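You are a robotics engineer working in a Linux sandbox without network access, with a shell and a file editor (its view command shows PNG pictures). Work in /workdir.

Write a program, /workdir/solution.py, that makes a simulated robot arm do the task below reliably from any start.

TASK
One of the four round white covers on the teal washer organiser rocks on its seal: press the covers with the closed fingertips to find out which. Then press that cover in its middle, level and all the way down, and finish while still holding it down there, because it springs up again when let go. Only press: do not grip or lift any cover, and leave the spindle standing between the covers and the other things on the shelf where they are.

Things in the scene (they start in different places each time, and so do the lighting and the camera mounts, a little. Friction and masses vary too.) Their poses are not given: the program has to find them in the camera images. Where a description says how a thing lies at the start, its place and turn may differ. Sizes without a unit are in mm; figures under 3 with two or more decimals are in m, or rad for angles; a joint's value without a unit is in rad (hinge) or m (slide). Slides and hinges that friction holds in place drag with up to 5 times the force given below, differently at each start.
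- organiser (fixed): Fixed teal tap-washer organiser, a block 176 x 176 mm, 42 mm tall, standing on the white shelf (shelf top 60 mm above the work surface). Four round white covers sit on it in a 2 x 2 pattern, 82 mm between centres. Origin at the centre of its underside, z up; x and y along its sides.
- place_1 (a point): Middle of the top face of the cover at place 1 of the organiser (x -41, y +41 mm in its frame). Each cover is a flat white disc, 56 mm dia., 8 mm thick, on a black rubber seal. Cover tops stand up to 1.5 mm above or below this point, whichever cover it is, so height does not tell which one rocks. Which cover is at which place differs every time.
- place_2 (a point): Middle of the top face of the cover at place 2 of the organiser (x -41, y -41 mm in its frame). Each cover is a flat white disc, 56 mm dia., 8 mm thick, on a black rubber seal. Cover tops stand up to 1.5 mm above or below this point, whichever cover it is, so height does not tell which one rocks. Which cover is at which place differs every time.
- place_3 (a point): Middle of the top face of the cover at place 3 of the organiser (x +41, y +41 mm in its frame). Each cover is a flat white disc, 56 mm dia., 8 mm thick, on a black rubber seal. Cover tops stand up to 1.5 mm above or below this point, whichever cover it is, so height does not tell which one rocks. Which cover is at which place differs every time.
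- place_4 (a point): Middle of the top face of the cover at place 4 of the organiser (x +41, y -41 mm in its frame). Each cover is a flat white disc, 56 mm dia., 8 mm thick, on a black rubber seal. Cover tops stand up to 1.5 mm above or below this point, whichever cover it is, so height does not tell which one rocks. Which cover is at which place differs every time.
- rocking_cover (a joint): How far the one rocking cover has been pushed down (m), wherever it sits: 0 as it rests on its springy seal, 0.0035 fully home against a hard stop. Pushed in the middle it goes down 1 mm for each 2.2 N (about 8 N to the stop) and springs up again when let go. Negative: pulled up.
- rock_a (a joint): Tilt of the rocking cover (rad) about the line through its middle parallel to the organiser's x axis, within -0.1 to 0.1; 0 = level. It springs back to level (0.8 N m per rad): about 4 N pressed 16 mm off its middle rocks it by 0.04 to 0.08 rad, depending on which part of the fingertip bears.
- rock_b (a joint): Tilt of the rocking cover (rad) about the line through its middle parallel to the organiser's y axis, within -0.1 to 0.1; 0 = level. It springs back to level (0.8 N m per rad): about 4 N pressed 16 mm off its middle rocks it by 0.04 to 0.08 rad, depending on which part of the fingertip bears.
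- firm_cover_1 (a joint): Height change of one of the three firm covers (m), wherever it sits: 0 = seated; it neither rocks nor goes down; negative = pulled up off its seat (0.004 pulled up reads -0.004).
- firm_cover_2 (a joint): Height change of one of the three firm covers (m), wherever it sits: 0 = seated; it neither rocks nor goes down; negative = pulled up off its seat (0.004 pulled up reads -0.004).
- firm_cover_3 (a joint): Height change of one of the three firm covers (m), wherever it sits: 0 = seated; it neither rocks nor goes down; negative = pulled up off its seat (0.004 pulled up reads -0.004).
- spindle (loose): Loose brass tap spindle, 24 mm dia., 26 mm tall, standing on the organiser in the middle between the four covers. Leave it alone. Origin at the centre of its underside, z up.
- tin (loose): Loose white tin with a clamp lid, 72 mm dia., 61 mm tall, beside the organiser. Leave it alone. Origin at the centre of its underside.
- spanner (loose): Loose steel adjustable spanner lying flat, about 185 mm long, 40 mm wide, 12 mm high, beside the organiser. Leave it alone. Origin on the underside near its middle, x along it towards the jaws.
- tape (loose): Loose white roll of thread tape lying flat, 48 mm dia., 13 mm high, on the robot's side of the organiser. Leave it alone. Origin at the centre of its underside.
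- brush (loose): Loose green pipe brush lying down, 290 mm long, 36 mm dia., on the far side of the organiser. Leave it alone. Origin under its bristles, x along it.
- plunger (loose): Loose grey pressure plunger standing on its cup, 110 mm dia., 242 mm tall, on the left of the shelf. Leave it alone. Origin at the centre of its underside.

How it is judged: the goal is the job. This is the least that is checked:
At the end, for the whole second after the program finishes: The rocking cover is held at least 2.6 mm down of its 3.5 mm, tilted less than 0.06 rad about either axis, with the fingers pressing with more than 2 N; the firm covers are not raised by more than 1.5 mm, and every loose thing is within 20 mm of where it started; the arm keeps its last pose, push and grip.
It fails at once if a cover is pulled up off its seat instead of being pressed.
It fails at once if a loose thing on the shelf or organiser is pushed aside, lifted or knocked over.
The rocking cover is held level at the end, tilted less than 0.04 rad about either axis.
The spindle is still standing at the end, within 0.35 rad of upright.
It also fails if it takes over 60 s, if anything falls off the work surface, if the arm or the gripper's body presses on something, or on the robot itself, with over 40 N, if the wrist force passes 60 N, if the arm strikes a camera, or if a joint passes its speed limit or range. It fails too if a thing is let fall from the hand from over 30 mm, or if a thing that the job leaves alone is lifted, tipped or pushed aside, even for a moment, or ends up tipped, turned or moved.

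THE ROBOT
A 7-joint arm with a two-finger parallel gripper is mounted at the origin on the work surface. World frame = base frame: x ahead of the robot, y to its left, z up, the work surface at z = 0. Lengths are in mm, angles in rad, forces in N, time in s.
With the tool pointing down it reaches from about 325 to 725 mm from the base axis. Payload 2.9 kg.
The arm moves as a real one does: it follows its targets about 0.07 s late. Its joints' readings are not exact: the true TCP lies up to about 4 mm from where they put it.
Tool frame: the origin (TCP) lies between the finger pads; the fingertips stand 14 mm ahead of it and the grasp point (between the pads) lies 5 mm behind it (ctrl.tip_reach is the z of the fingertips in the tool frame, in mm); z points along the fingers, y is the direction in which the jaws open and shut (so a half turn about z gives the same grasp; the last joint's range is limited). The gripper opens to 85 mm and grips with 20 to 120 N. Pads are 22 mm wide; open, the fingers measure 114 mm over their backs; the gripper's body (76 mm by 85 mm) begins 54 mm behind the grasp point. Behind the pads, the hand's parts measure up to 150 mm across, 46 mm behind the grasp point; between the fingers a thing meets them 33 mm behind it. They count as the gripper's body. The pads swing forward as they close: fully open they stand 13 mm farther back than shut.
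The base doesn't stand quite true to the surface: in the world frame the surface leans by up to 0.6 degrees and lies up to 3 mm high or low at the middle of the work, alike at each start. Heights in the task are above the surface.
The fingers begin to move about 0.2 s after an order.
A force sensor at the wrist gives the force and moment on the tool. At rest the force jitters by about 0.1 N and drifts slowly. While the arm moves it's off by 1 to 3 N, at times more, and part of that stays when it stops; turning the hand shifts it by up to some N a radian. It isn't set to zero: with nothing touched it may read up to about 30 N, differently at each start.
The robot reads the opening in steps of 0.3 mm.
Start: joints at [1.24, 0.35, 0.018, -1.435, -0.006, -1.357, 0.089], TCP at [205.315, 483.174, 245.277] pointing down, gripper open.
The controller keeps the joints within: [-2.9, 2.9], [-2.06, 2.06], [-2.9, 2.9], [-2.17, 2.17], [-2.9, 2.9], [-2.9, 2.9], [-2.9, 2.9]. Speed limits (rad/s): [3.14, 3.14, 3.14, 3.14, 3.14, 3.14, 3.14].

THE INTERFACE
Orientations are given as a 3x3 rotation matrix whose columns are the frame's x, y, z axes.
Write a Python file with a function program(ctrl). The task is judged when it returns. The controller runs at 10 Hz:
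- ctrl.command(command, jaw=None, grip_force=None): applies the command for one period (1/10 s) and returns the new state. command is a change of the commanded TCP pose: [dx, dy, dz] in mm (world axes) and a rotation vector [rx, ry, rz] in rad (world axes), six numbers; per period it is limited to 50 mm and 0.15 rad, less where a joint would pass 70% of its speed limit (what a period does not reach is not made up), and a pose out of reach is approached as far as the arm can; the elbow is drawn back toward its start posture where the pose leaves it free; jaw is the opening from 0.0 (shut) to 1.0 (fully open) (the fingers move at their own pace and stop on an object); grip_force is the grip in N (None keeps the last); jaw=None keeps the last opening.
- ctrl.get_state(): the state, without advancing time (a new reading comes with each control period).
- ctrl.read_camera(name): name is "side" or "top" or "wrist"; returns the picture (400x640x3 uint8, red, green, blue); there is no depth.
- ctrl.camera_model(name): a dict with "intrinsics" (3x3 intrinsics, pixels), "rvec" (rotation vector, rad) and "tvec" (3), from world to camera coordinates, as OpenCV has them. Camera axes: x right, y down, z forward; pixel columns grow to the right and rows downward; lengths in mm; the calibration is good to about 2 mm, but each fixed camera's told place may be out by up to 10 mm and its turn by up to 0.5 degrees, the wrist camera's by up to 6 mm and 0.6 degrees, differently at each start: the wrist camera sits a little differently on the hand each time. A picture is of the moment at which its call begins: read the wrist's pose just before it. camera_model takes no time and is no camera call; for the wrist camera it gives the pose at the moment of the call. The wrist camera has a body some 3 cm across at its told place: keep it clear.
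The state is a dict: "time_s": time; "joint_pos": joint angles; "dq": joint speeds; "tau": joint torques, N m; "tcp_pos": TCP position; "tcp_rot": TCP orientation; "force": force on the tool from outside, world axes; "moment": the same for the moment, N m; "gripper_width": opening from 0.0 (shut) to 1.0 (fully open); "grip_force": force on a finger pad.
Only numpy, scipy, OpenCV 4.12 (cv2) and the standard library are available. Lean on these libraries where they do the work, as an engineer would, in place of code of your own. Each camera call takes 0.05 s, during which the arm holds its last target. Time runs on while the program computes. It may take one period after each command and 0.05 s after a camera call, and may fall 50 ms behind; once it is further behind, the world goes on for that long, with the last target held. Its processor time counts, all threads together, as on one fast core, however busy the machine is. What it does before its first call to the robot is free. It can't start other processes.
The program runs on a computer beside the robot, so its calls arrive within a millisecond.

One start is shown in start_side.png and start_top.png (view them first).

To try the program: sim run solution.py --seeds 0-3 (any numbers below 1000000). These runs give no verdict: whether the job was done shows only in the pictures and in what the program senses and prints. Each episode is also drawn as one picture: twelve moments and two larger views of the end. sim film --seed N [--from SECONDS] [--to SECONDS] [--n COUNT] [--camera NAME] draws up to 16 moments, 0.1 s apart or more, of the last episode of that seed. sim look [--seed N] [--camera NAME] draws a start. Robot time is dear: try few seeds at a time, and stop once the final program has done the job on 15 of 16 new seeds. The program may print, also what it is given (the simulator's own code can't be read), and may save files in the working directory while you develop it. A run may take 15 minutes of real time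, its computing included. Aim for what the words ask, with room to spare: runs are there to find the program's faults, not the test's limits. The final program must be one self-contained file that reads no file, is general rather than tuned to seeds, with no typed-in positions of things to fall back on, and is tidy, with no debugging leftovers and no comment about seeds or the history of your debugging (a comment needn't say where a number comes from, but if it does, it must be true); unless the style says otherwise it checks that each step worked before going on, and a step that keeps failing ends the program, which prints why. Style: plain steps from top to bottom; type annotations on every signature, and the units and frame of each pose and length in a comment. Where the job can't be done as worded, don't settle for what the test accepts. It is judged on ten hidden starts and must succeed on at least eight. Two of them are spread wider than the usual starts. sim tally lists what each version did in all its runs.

View /workdir/start_side.png

View /workdir/start_top.png

```bash
cd /workdir; ls -la; sim --help; sim run --help; nproc
```

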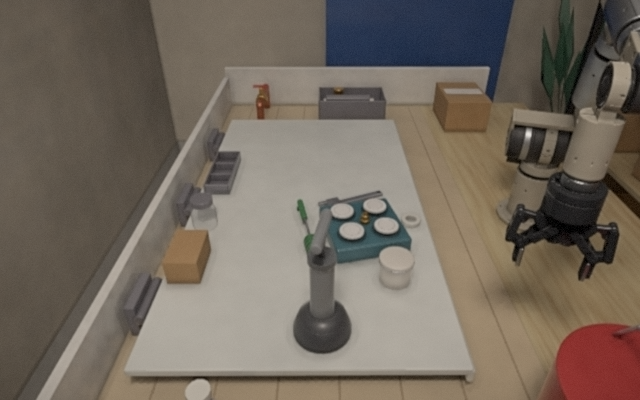

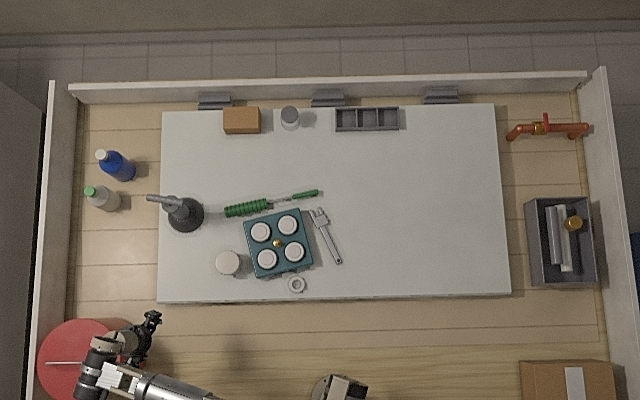

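```text
total 696
drwxr-xr-x  3 agent agent   4096 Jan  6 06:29 .
drwxr-xr-x 23 root  root    4096 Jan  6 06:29 ..
drwxr-xr-x  2 agent agent   4096 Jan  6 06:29 pics
-rw-r--r--  1 agent agent 316413 Jan  1  1970 start_side.png
-rw-r--r--  1 agent agent 378978 Jan  1  1970 start_top.png
usage: sim [-h] {run,look,film,tally} ...

positional arguments:
  {run,look,film,tally}

options:
  -h, --help            show this help message and exit
usage: sim run [-h] [--seeds SEEDS] [--film] program

positional arguments:
  program

options:
  -h, --help     show this help message and exit
  --seeds SEEDS
  --film
4
```

```bash
cd /workdir; sim look --help; sim film --help; for s in 1 2 3 4 5 6; do sim look --seed $s --camera top; done; sim look --seed 1 --camera wrist; ls pics; python3 -c "import cv2,scipy;print(cv2.__version__,scipy.__version__)"
```

```text
usage: sim look [-h] [--seed SEED] [--camera CAMERA]

options:
  -h, --help       show this help message and exit
  --seed SEED
  --camera CAMERA
usage: sim film [-h] [--seed SEED] [--from START] [--to STOP] [--n N]
                [--camera CAMERA]

options:
  -h, --help       show this help message and exit
  --seed SEED
  --from START
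  --to STOP
  --n N
  --camera CAMERA
picture: /workdir/pics/look_1.png
picture: /workdir/pics/look_2.png
picture: /workdir/pics/look_3.png
picture: /workdir/pics/look_4.png
picture: /workdir/pics/look_5.png
picture: /workdir/pics/look_6.png
picture: /workdir/pics/look_7.png
look_1.png
look_2.png
look_3.png
look_4.png
look_5.png
look_6.png
look_7.png
4.12.0 1.16.1
```

```bash
cd /workdir; python3 -c "
import cv2,numpy as np
im=[cv2.imread(f'pics/look_{i}.png') for i in range(1,8)]
print([i.shape for i in im])
cv2.imwrite('m.png',np.vstack([np.hstack(im[0:2]),np.hstack(im[2:4]),np.hstack(im[4:6])]))"
```

View /workdir/m.png

View /workdir/pics/look_7.png

```text
[(400, 640, 3), (400, 640, 3), (400, 640, 3), (400, 640, 3), (400, 640, 3), (400, 640, 3), (400, 640, 3)]
```

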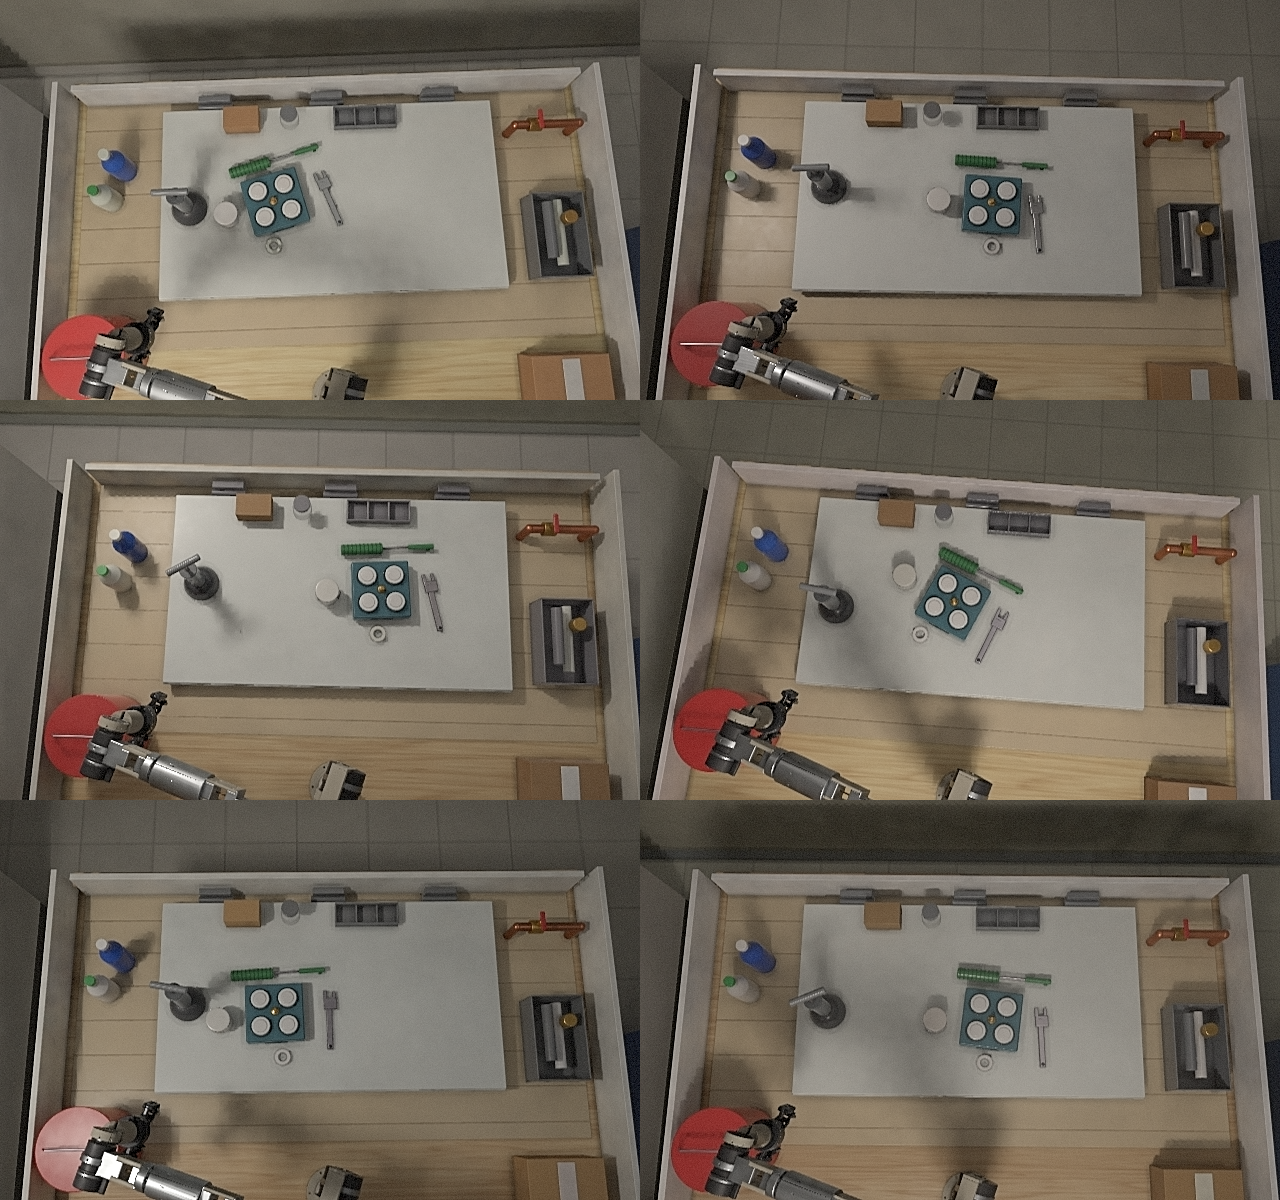

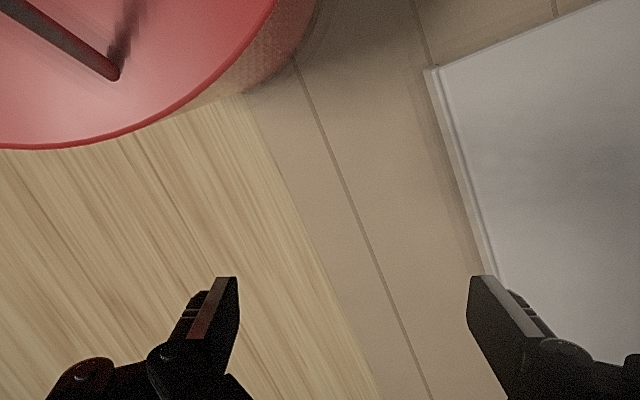

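```bash
cd /workdir; mkdir -p d; cat > p0.py <<'E'
import numpy as np, cv2, pickle
def program(ctrl):
    np.set_printoptions(precision=3,suppress=True)
    s=ctrl.get_state(); print(s, ctrl.tip_reach)
    out={}
    for n in ['top','side','wrist']:
        m=ctrl.camera_model(n); R=cv2.Rodrigues(np.array(m['rvec'],float))[0]
        c=-R.T@np.array(m['tvec']).ravel()
        print(n,m,R.T,c)
        out[n]=(m,ctrl.read_camera(n))
    T=np.array(s['tcp_rot']); print('cam in tool',T.T@(c-s['tcp_pos']),T.T@R.T)
    for i in range(15):
        s=ctrl.command([0]*6,jaw=0.0); print(s['time_s'],s['gripper_width'],s['grip_force'],s['force'],s['moment'],s['tcp_pos'])
    cv2.imwrite('d/w.png',ctrl.read_camera('wrist')[...,::-1])
    pickle.dump(out,open('d/p0.pkl','wb'))
E
sim run p0.py --seeds 1
```

```text
seed 1: ran (3.0 s)
  peaks (forces smoothed over 0.04 s; joint_speed as a share of its limit): {'wrist_N': 0.19, 'joint_speed': 0.01}
  printed:
    {'time_s': 0.0, 'joint_pos': array([ 1.244,  0.35 ,  0.022, -1.435, -0.006, -1.356,  0.091]), 'dq': array([-0.001, -0.001,  0.002,  0.003,  0.002,  0.001,  0.001]), 'tau': array([ -0.121, -35.283,  -1.566,  17.224,  -2.228,  -0.078,   0.008]), 'tcp_pos': array([201.565, 485.509, 244.99 ]), 'tcp_rot': array([[ 0.385,  0.923, -0.001],
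           [ 0.923, -0.385,  0.002],
           [ 0.001, -0.002, -1.   ]]), 'force': array([  2.387, -14.934,  -6.811]), 'moment': array([-0.164,  0.054, -0.186]), 'grip_force': 0.0, 'gripper_width': 0.9995901639344263} 14.0
    top {'intrinsics': array([[544.153,   0.   , 319.58 ],
           [  0.   , 544.153, 204.881],
           [  0.   ,   0.   ,   1.   ]]), 'rvec': array([ 2.074, -2.152,  0.196]), 'tvec': array([  71.535,  561.949, 1639.032])} [[-0.035 -0.98   0.195]
     [-0.999  0.038  0.007]
     [-0.014 -0.194 -0.981]] [ 234.153   39.089 1717.84 ]
    side {'intrinsics': array([[448.487,   0.   , 327.426],
           [  0.   , 448.487, 190.31 ],
           [  0.   ,   0.   ,   1.   ]]), 'rvec': array([-0.005, -2.729,  1.529]), 'tvec': array([ 556.621,   78.715, 1246.069])} [[-1.     0.01   0.01 ]
     [-0.004  0.522 -0.853]
     [-0.014 -0.853 -0.522]] [ 542.921 1023.98   724.853]
    wrist {'intrinsics': array([[395.257,   0.   , 320.35 ],
           [  0.   , 395.257, 194.267],
           [  0.   ,   0.   ,   1.   ]]), 'rvec': array([-2.777,  0.555,  0.092]), 'tvec': array([ 17.814, 460.332, 543.369])} [[ 0.923 -0.365 -0.121]
     [-0.385 -0.878 -0.285]
     [-0.003  0.309 -0.951]] [217.526 565.746 374.281]
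    cam in tool [  80.357  -16.427 -129.158] [[ 0.001 -0.951 -0.311]
     [ 1.     0.001 -0.001]
     [ 0.001 -0.311  0.951]]
    0.25 0.9995901639344263 0.0 [  2.28  -14.892  -7.052] [-0.166  0.059 -0.188] [201.556 485.58  245.106]
    0.35 0.9995901639344263 0.0 [  2.383 -14.762  -6.642] [-0.169  0.056 -0.19 ] [201.745 485.52  245.126]
    0.45 0.8557377049180328 0.0 [  2.17  -14.793  -6.806] [-0.162  0.074 -0.183] [201.784 485.499 245.125]
    0.55 0.6897540983606557 0.0 [  2.235 -14.761  -6.725] [-0.17   0.065 -0.185] [201.785 485.499 245.131]
    0.65 0.5163934426229508 0.0 [  2.373 -14.754  -6.932] [-0.158  0.07  -0.185] [201.797 485.507 245.14 ]
    0.75 0.3319672131147541 0.0 [  2.333 -14.616  -7.083] [-0.166  0.07  -0.189] [201.81  485.487 245.145]
    0.85 0.14385245901639346 0.0 [  2.28  -14.772  -6.851] [-0.16   0.062 -0.189] [201.808 485.479 245.111]
    0.95 0.0036885245901639345 0.0 [  2.311 -14.769  -6.928] [-0.165  0.066 -0.182] [201.799 485.492 245.14 ]
    1.05 0.0 0.0 [  2.261 -14.813  -6.877] [-0.159  0.063 -0.185] [201.786 485.501 245.139]
    1.15 0.0 0.0 [  2.261 -14.682  -6.869] [-0.16   0.065 -0.189] [201.8   485.501 245.131]
    1.25 0.0 0.0 [  2.328 -14.827  -6.736] [-0.163  0.06  -0.182] [201.779 485.512 245.15 ]
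    1.35 0.0 0.0 [  2.321 -14.831  -6.801] [-0.161  0.066 -0.183] [201.799 485.497 245.127]
    1.45 0.0 0.0 [  2.338 -14.681  -6.858] [-0.158  0.067 -0.179] [201.793 485.503 245.143]
    1.55 0.0 0.0 [  2.417 -14.776  -6.677] [-0.164  0.062 -0.187] [201.791 485.499 245.145]
    1.65 0.0 0.0 [  2.29  -14.624  -6.703] [-0.158  0.07  -0.189] [201.789 485.51  245.15 ]
seed 1 drawn, picture: /workdir/pics/film_1_1.png
1 run
```

View /workdir/d/w.png

View /workdir/pics/film_1_1.png

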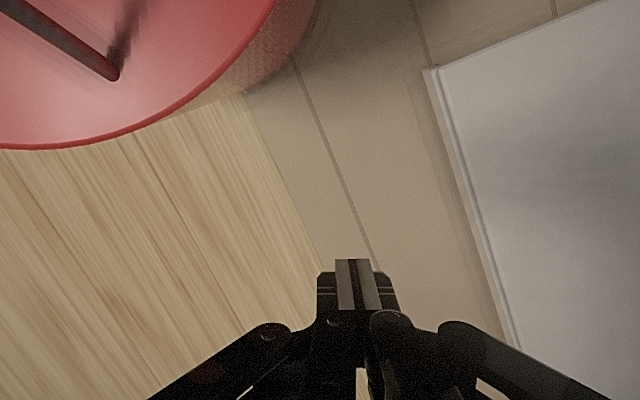

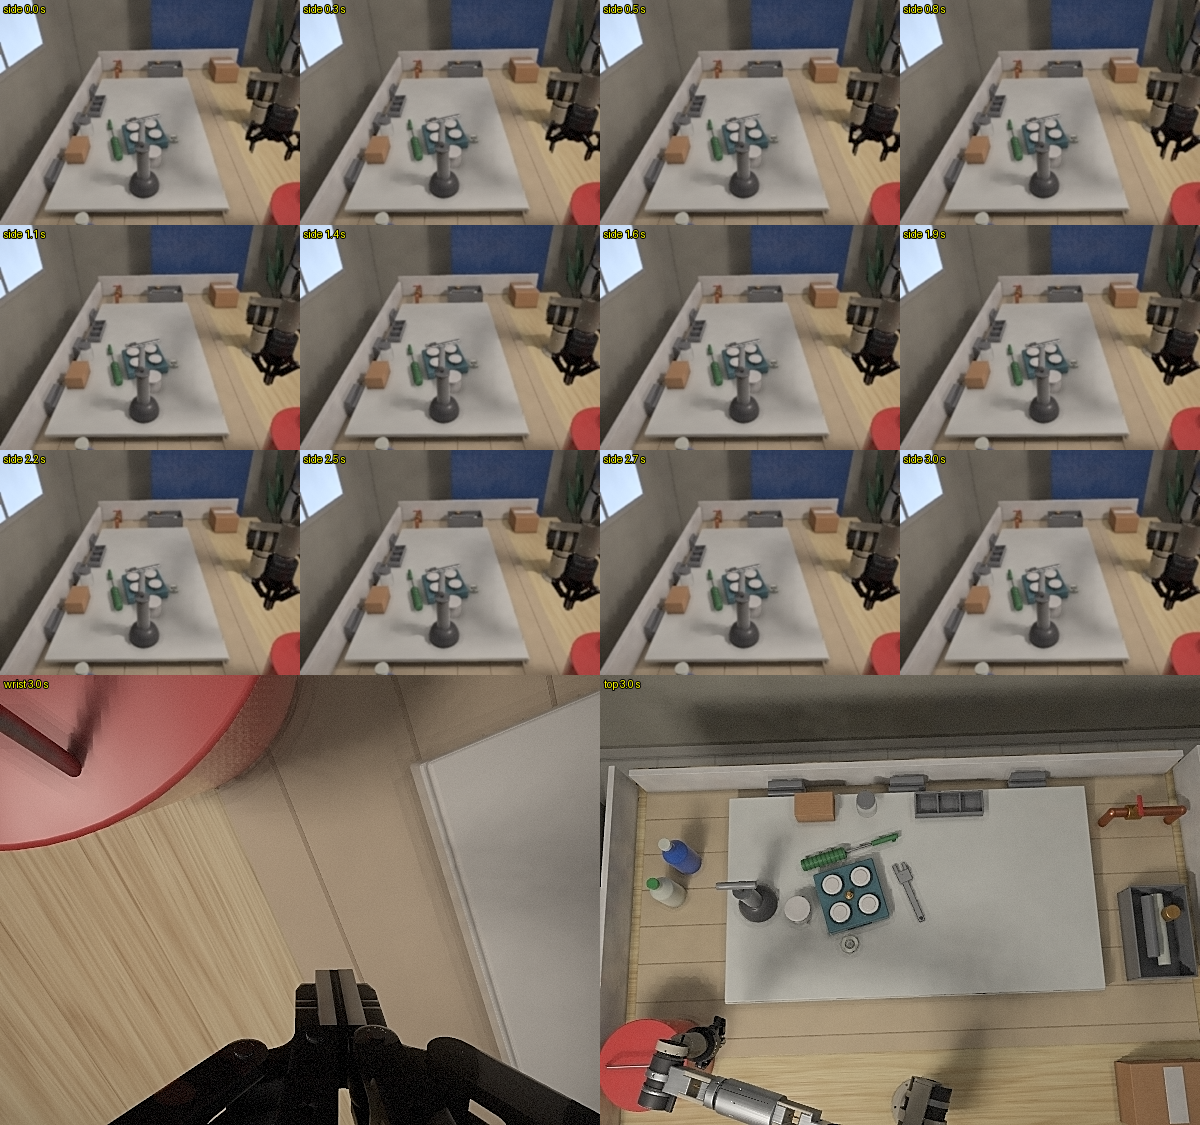

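```bash
cd /workdir; cat > p1.py <<'E'
import numpy as np, cv2, pickle, time
from scipy.spatial.transform import Rotation as Rot
def cam(m):
    R=cv2.Rodrigues(np.array(m['rvec'],float))[0]; return np.array(m['intrinsics']),R.T,-R.T@np.array(m['tvec']).ravel()
def down(y): return Rot.from_euler('z',y).as_matrix()@np.diag([1.,-1,-1])
def program(ctrl):
    np.set_printoptions(precision=3,suppress=True,linewidth=200)
    s=ctrl.get_state(); P=[np.array(s['tcp_pos']),np.array(s['tcp_rot'])]
    def move(p,R,v=250,w=1.0,settle=4):
        d=np.array(p)-P[0]; r=Rot.from_matrix(R@P[1].T).as_rotvec()
        n=int(np.ceil(15*max(np.linalg.norm(d)/v,np.linalg.norm(r)/w,.2)))
        u=np.linspace(0,1,n+1); u=np.diff(3*u**2-2*u**3)
        for k in u: ctrl.command(np.r_[d*k,r*k])
        for k in range(settle): s=ctrl.command([0]*6)
        P[:]=np.array(p,float),R
        s=ctrl.get_state(); print(s['time_s'],s['tcp_pos']-p,Rot.from_matrix(s['tcp_rot']@R.T).as_rotvec(),s['joint_pos'],s['force'])
    im=ctrl.read_camera('top'); K,R,c=cam(ctrl.camera_model('top'))
    m=cv2.inRange(cv2.cvtColor(cv2.GaussianBlur(im,(3,3),0),cv2.COLOR_RGB2HSV),(82,70,30),(104,255,255))
    ct=max(cv2.findContours(m,cv2.RETR_EXTERNAL,cv2.CHAIN_APPROX_SIMPLE)[0],key=cv2.contourArea)
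    uv=cv2.minAreaRect(ct)[0]; r=R@np.linalg.solve(K,[*uv,1]); o=c+r*(102-c[2])/r[2]; print(o)
    move(P[0]+[0,0,115],P[1],settle=0)
    y0=np.arctan2(o[1],o[0])
    move([o[0],o[1],360],down(y0),settle=0)
    V=[]
    for z,dy in [(250,0),(250,-.8),(250,-1.6),(250,-2.4),(200,-1.6),(200,0)]:
        move([o[0],o[1],z],down(y0+dy),w=1.3)
        s=ctrl.get_state(); m=ctrl.camera_model('wrist'); V.append((s,m,ctrl.read_camera('wrist')))
    pickle.dump((o,im,V),open(f'd/v_{int(o[1])}.pkl','wb'))
    cv2.imwrite(f'd/v_{int(o[1])}.png',np.vstack([np.hstack([V[i][2],V[i+1][2]]) for i in (0,2,4)])[...,::-1])
E
sim run p1.py --seeds 1; ls d
```

```text
seed 1: ran (14.45 s)
  peaks (forces smoothed over 0.04 s; joint_speed as a share of its limit): {'wrist_N': 1.86, 'joint_speed': 0.38}
  printed:
    [624.558 200.446 102.   ]
    0.75 [ 2.616 -0.902 -1.978] [ 0.003 -0.004 -0.003] [ 1.222  0.323  0.05  -1.176 -0.017 -1.638  0.097] [  2.341 -14.287  -6.807]
    3.85 [ 3.618 -6.702  1.554] [-0.001 -0.001 -0.012] [ 0.356  0.749  0.039 -0.496 -0.029 -1.896  0.077] [ -1.015 -15.304  -7.25 ]
    4.95 [ 3.44  -1.037  0.225] [-0.001  0.001 -0.005] [ 0.36   0.692  0.033 -0.89  -0.021 -1.562  0.08 ] [ -1.146 -15.776  -6.756]
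    6.4 [ 3.536 -1.752  1.077] [ 0.     0.001 -0.007] [ 0.382  0.701 -0.02  -0.876  0.013 -1.565  0.863] [ -4.214 -13.435  -6.647]
    7.85 [ 4.341 -1.527 -2.08 ] [-0.     0.006 -0.006] [ 0.394  0.714 -0.049 -0.865  0.034 -1.568  1.652] [ -4.294 -10.095  -6.887]
    9.3 [ 4.014 -1.788  1.25 ] [ 0.003 -0.001 -0.006] [ 0.401  0.71  -0.067 -0.865  0.046 -1.565  2.446] [-2.212 -7.435 -6.697]
    10.75 [ 3.868 -2.243 -0.121] [ 0.001  0.003 -0.004] [ 0.314  0.689  0.114 -1.021 -0.071 -1.437  1.705] [ -4.079 -10.199  -6.903]
    13.1 [ 2.779 -2.632  1.358] [-0.004 -0.    -0.005] [ 0.212  0.659  0.306 -1.073 -0.191 -1.436  0.178] [ -1.207 -15.361  -6.78 ]
seed 1 drawn, picture: /workdir/pics/film_2_1.png
1 run
p0.pkl
v_200.pkl
v_200.png
w.png
```

View /workdir/d/v_200.png

View /workdir/pics/film_2_1.png

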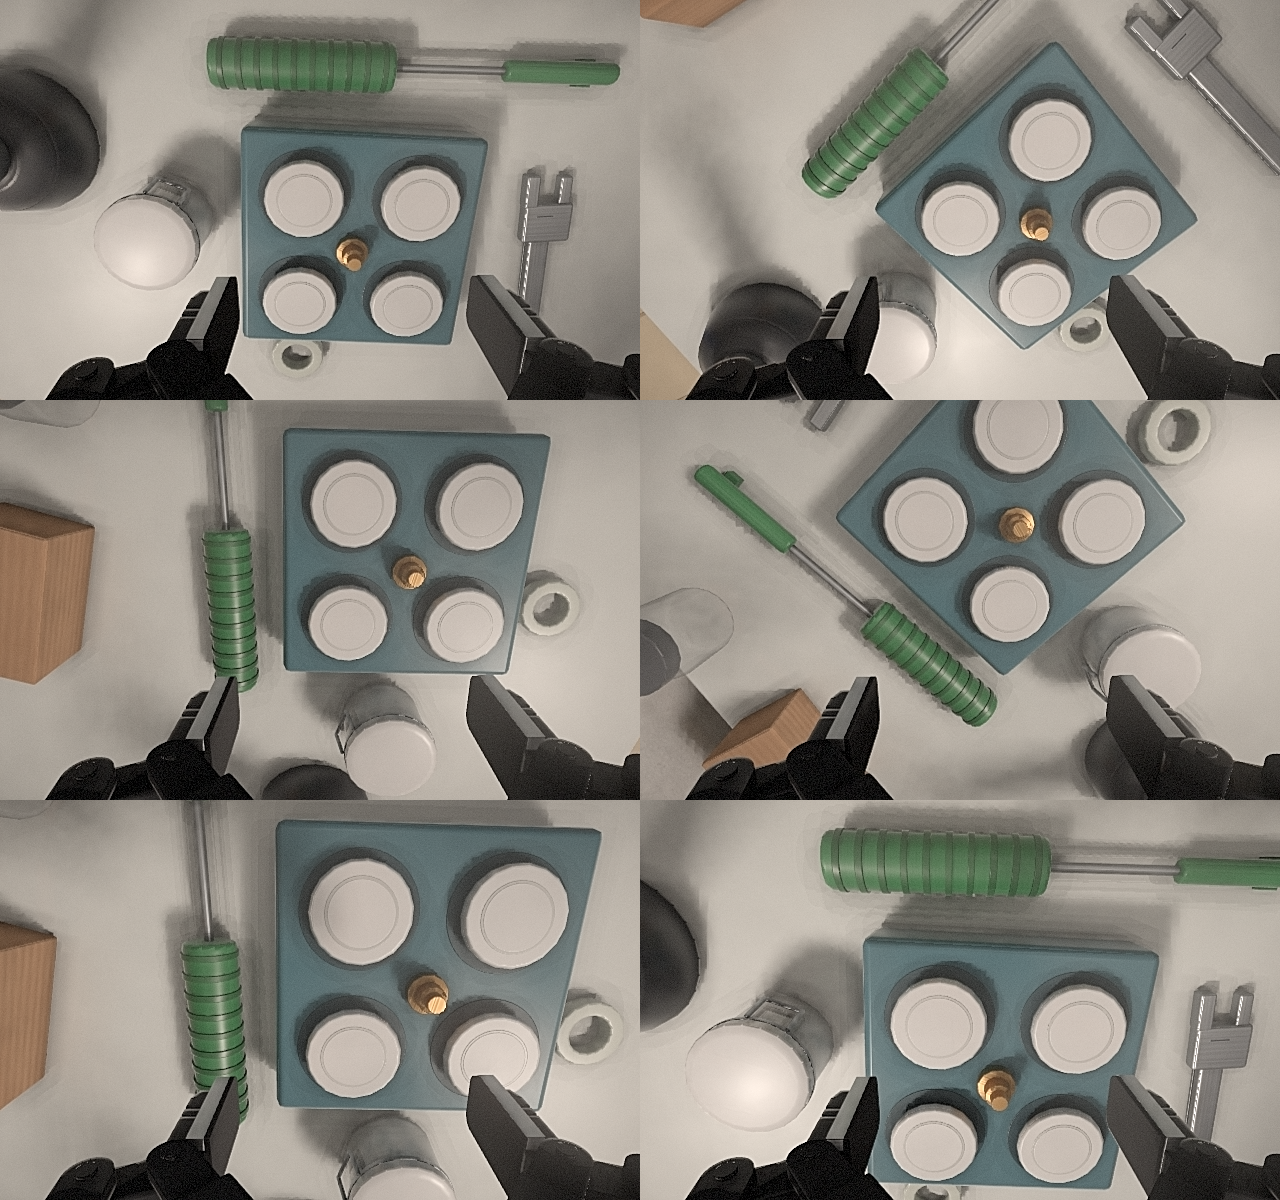

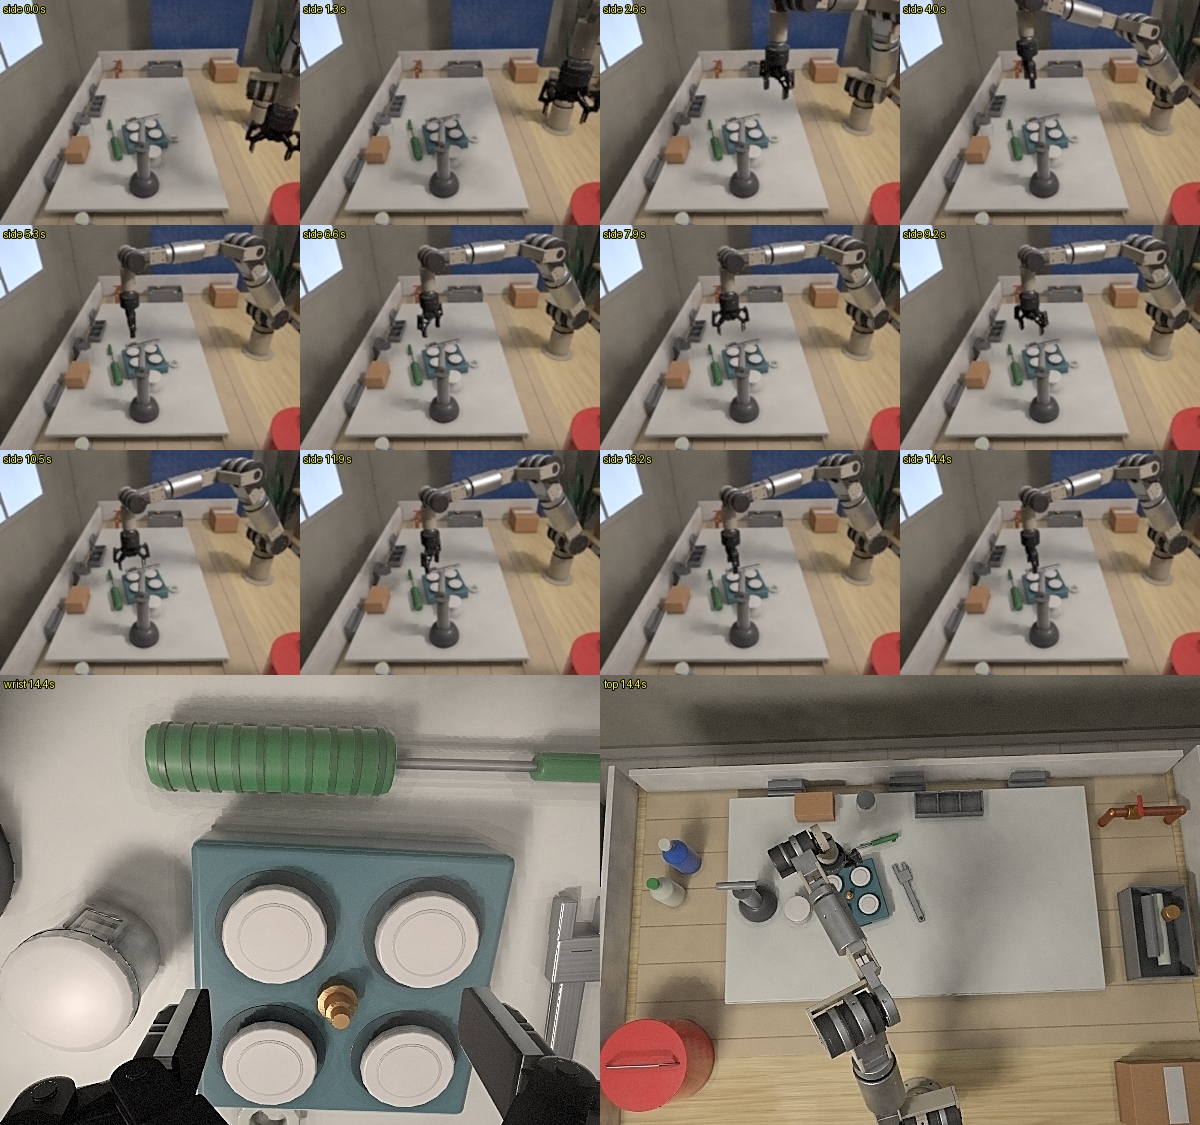

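```bash
cd /workdir; cat > a1.py <<'E'
import pickle,cv2,numpy as np
o,im,V=pickle.load(open('d/v_200.pkl','rb'))
ims=[im]+[cv2.imread(f'pics/look_{i}.png')[...,::-1].copy() for i in range(2,7)]
rows=[]
for im in ims:
    hsv=cv2.cvtColor(cv2.GaussianBlur(im,(3,3),0),cv2.COLOR_RGB2HSV)
    m=cv2.inRange(hsv,(82,70,30),(104,255,255))
    ct=max(cv2.findContours(m,cv2.RETR_EXTERNAL,cv2.CHAIN_APPROX_SIMPLE)[0],key=cv2.contourArea)
    r=cv2.minAreaRect(ct);print(r); x,y=map(int,r[0])
    sl=np.s_[y-55:y+55,x-55:x+55]; print(np.percentile(hsv[sl][m[sl]>0],[5,50,95],axis=0).tolist())
    rows.append(np.vstack([cv2.resize(a,None,fx=2,fy=2) for a in (im[sl][...,::-1],np.dstack([m[sl]]*3))]))
z=cv2.resize(V[0][2][140:360,230:494,::-1],None,fx=5,fy=5,interpolation=cv2.INTER_CUBIC)
cv2.imwrite('m.png',np.vstack([np.hstack(rows),z]))
E
python3 a1.py
```

View /workdir/m.png

```text
((269.70001220703125, 184.39999389648438), (18.335756301879883, 13.416407585144043), 63.43495178222656)
[[92.0, 70.0, 54.0], [93.0, 74.0, 93.0], [94.0, 81.0, 99.0]]
((350.68865966796875, 219.3494873046875), (52.99073791503906, 23.157907485961914), 2.6025619506835938)
[[93.0, 70.0, 41.400000000000006], [95.0, 76.0, 70.0], [96.0, 85.0, 77.0]]
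((386.9183349609375, 205.80740356445312), (40.85778045654297, 18.96299934387207), 3.5763344764709473)
[[93.0, 70.0, 41.0], [94.0, 75.0, 83.0], [95.0, 83.0, 93.0]]
((294.54229736328125, 216.94168090820312), (31.694658279418945, 22.9416561126709), 2.2906100749969482)
[[92.0, 70.0, 53.1], [94.0, 74.0, 89.0], [95.0, 81.0, 97.0]]
((274.5167541503906, 213.41932678222656), (55.39570617675781, 54.876121520996094), 87.70938873291016)
[[93.0, 70.0, 43.0], [94.0, 76.0, 79.0], [96.0, 85.0, 87.0]]
Traceback (most recent call last):
  File "/workdir/a1.py", line 8, in <module>
    ct=max(cv2.findContours(m,cv2.RETR_EXTERNAL,cv2.CHAIN_APPROX_SIMPLE)[0],key=cv2.contourArea)
ValueError: max() iterable argument is empty
```

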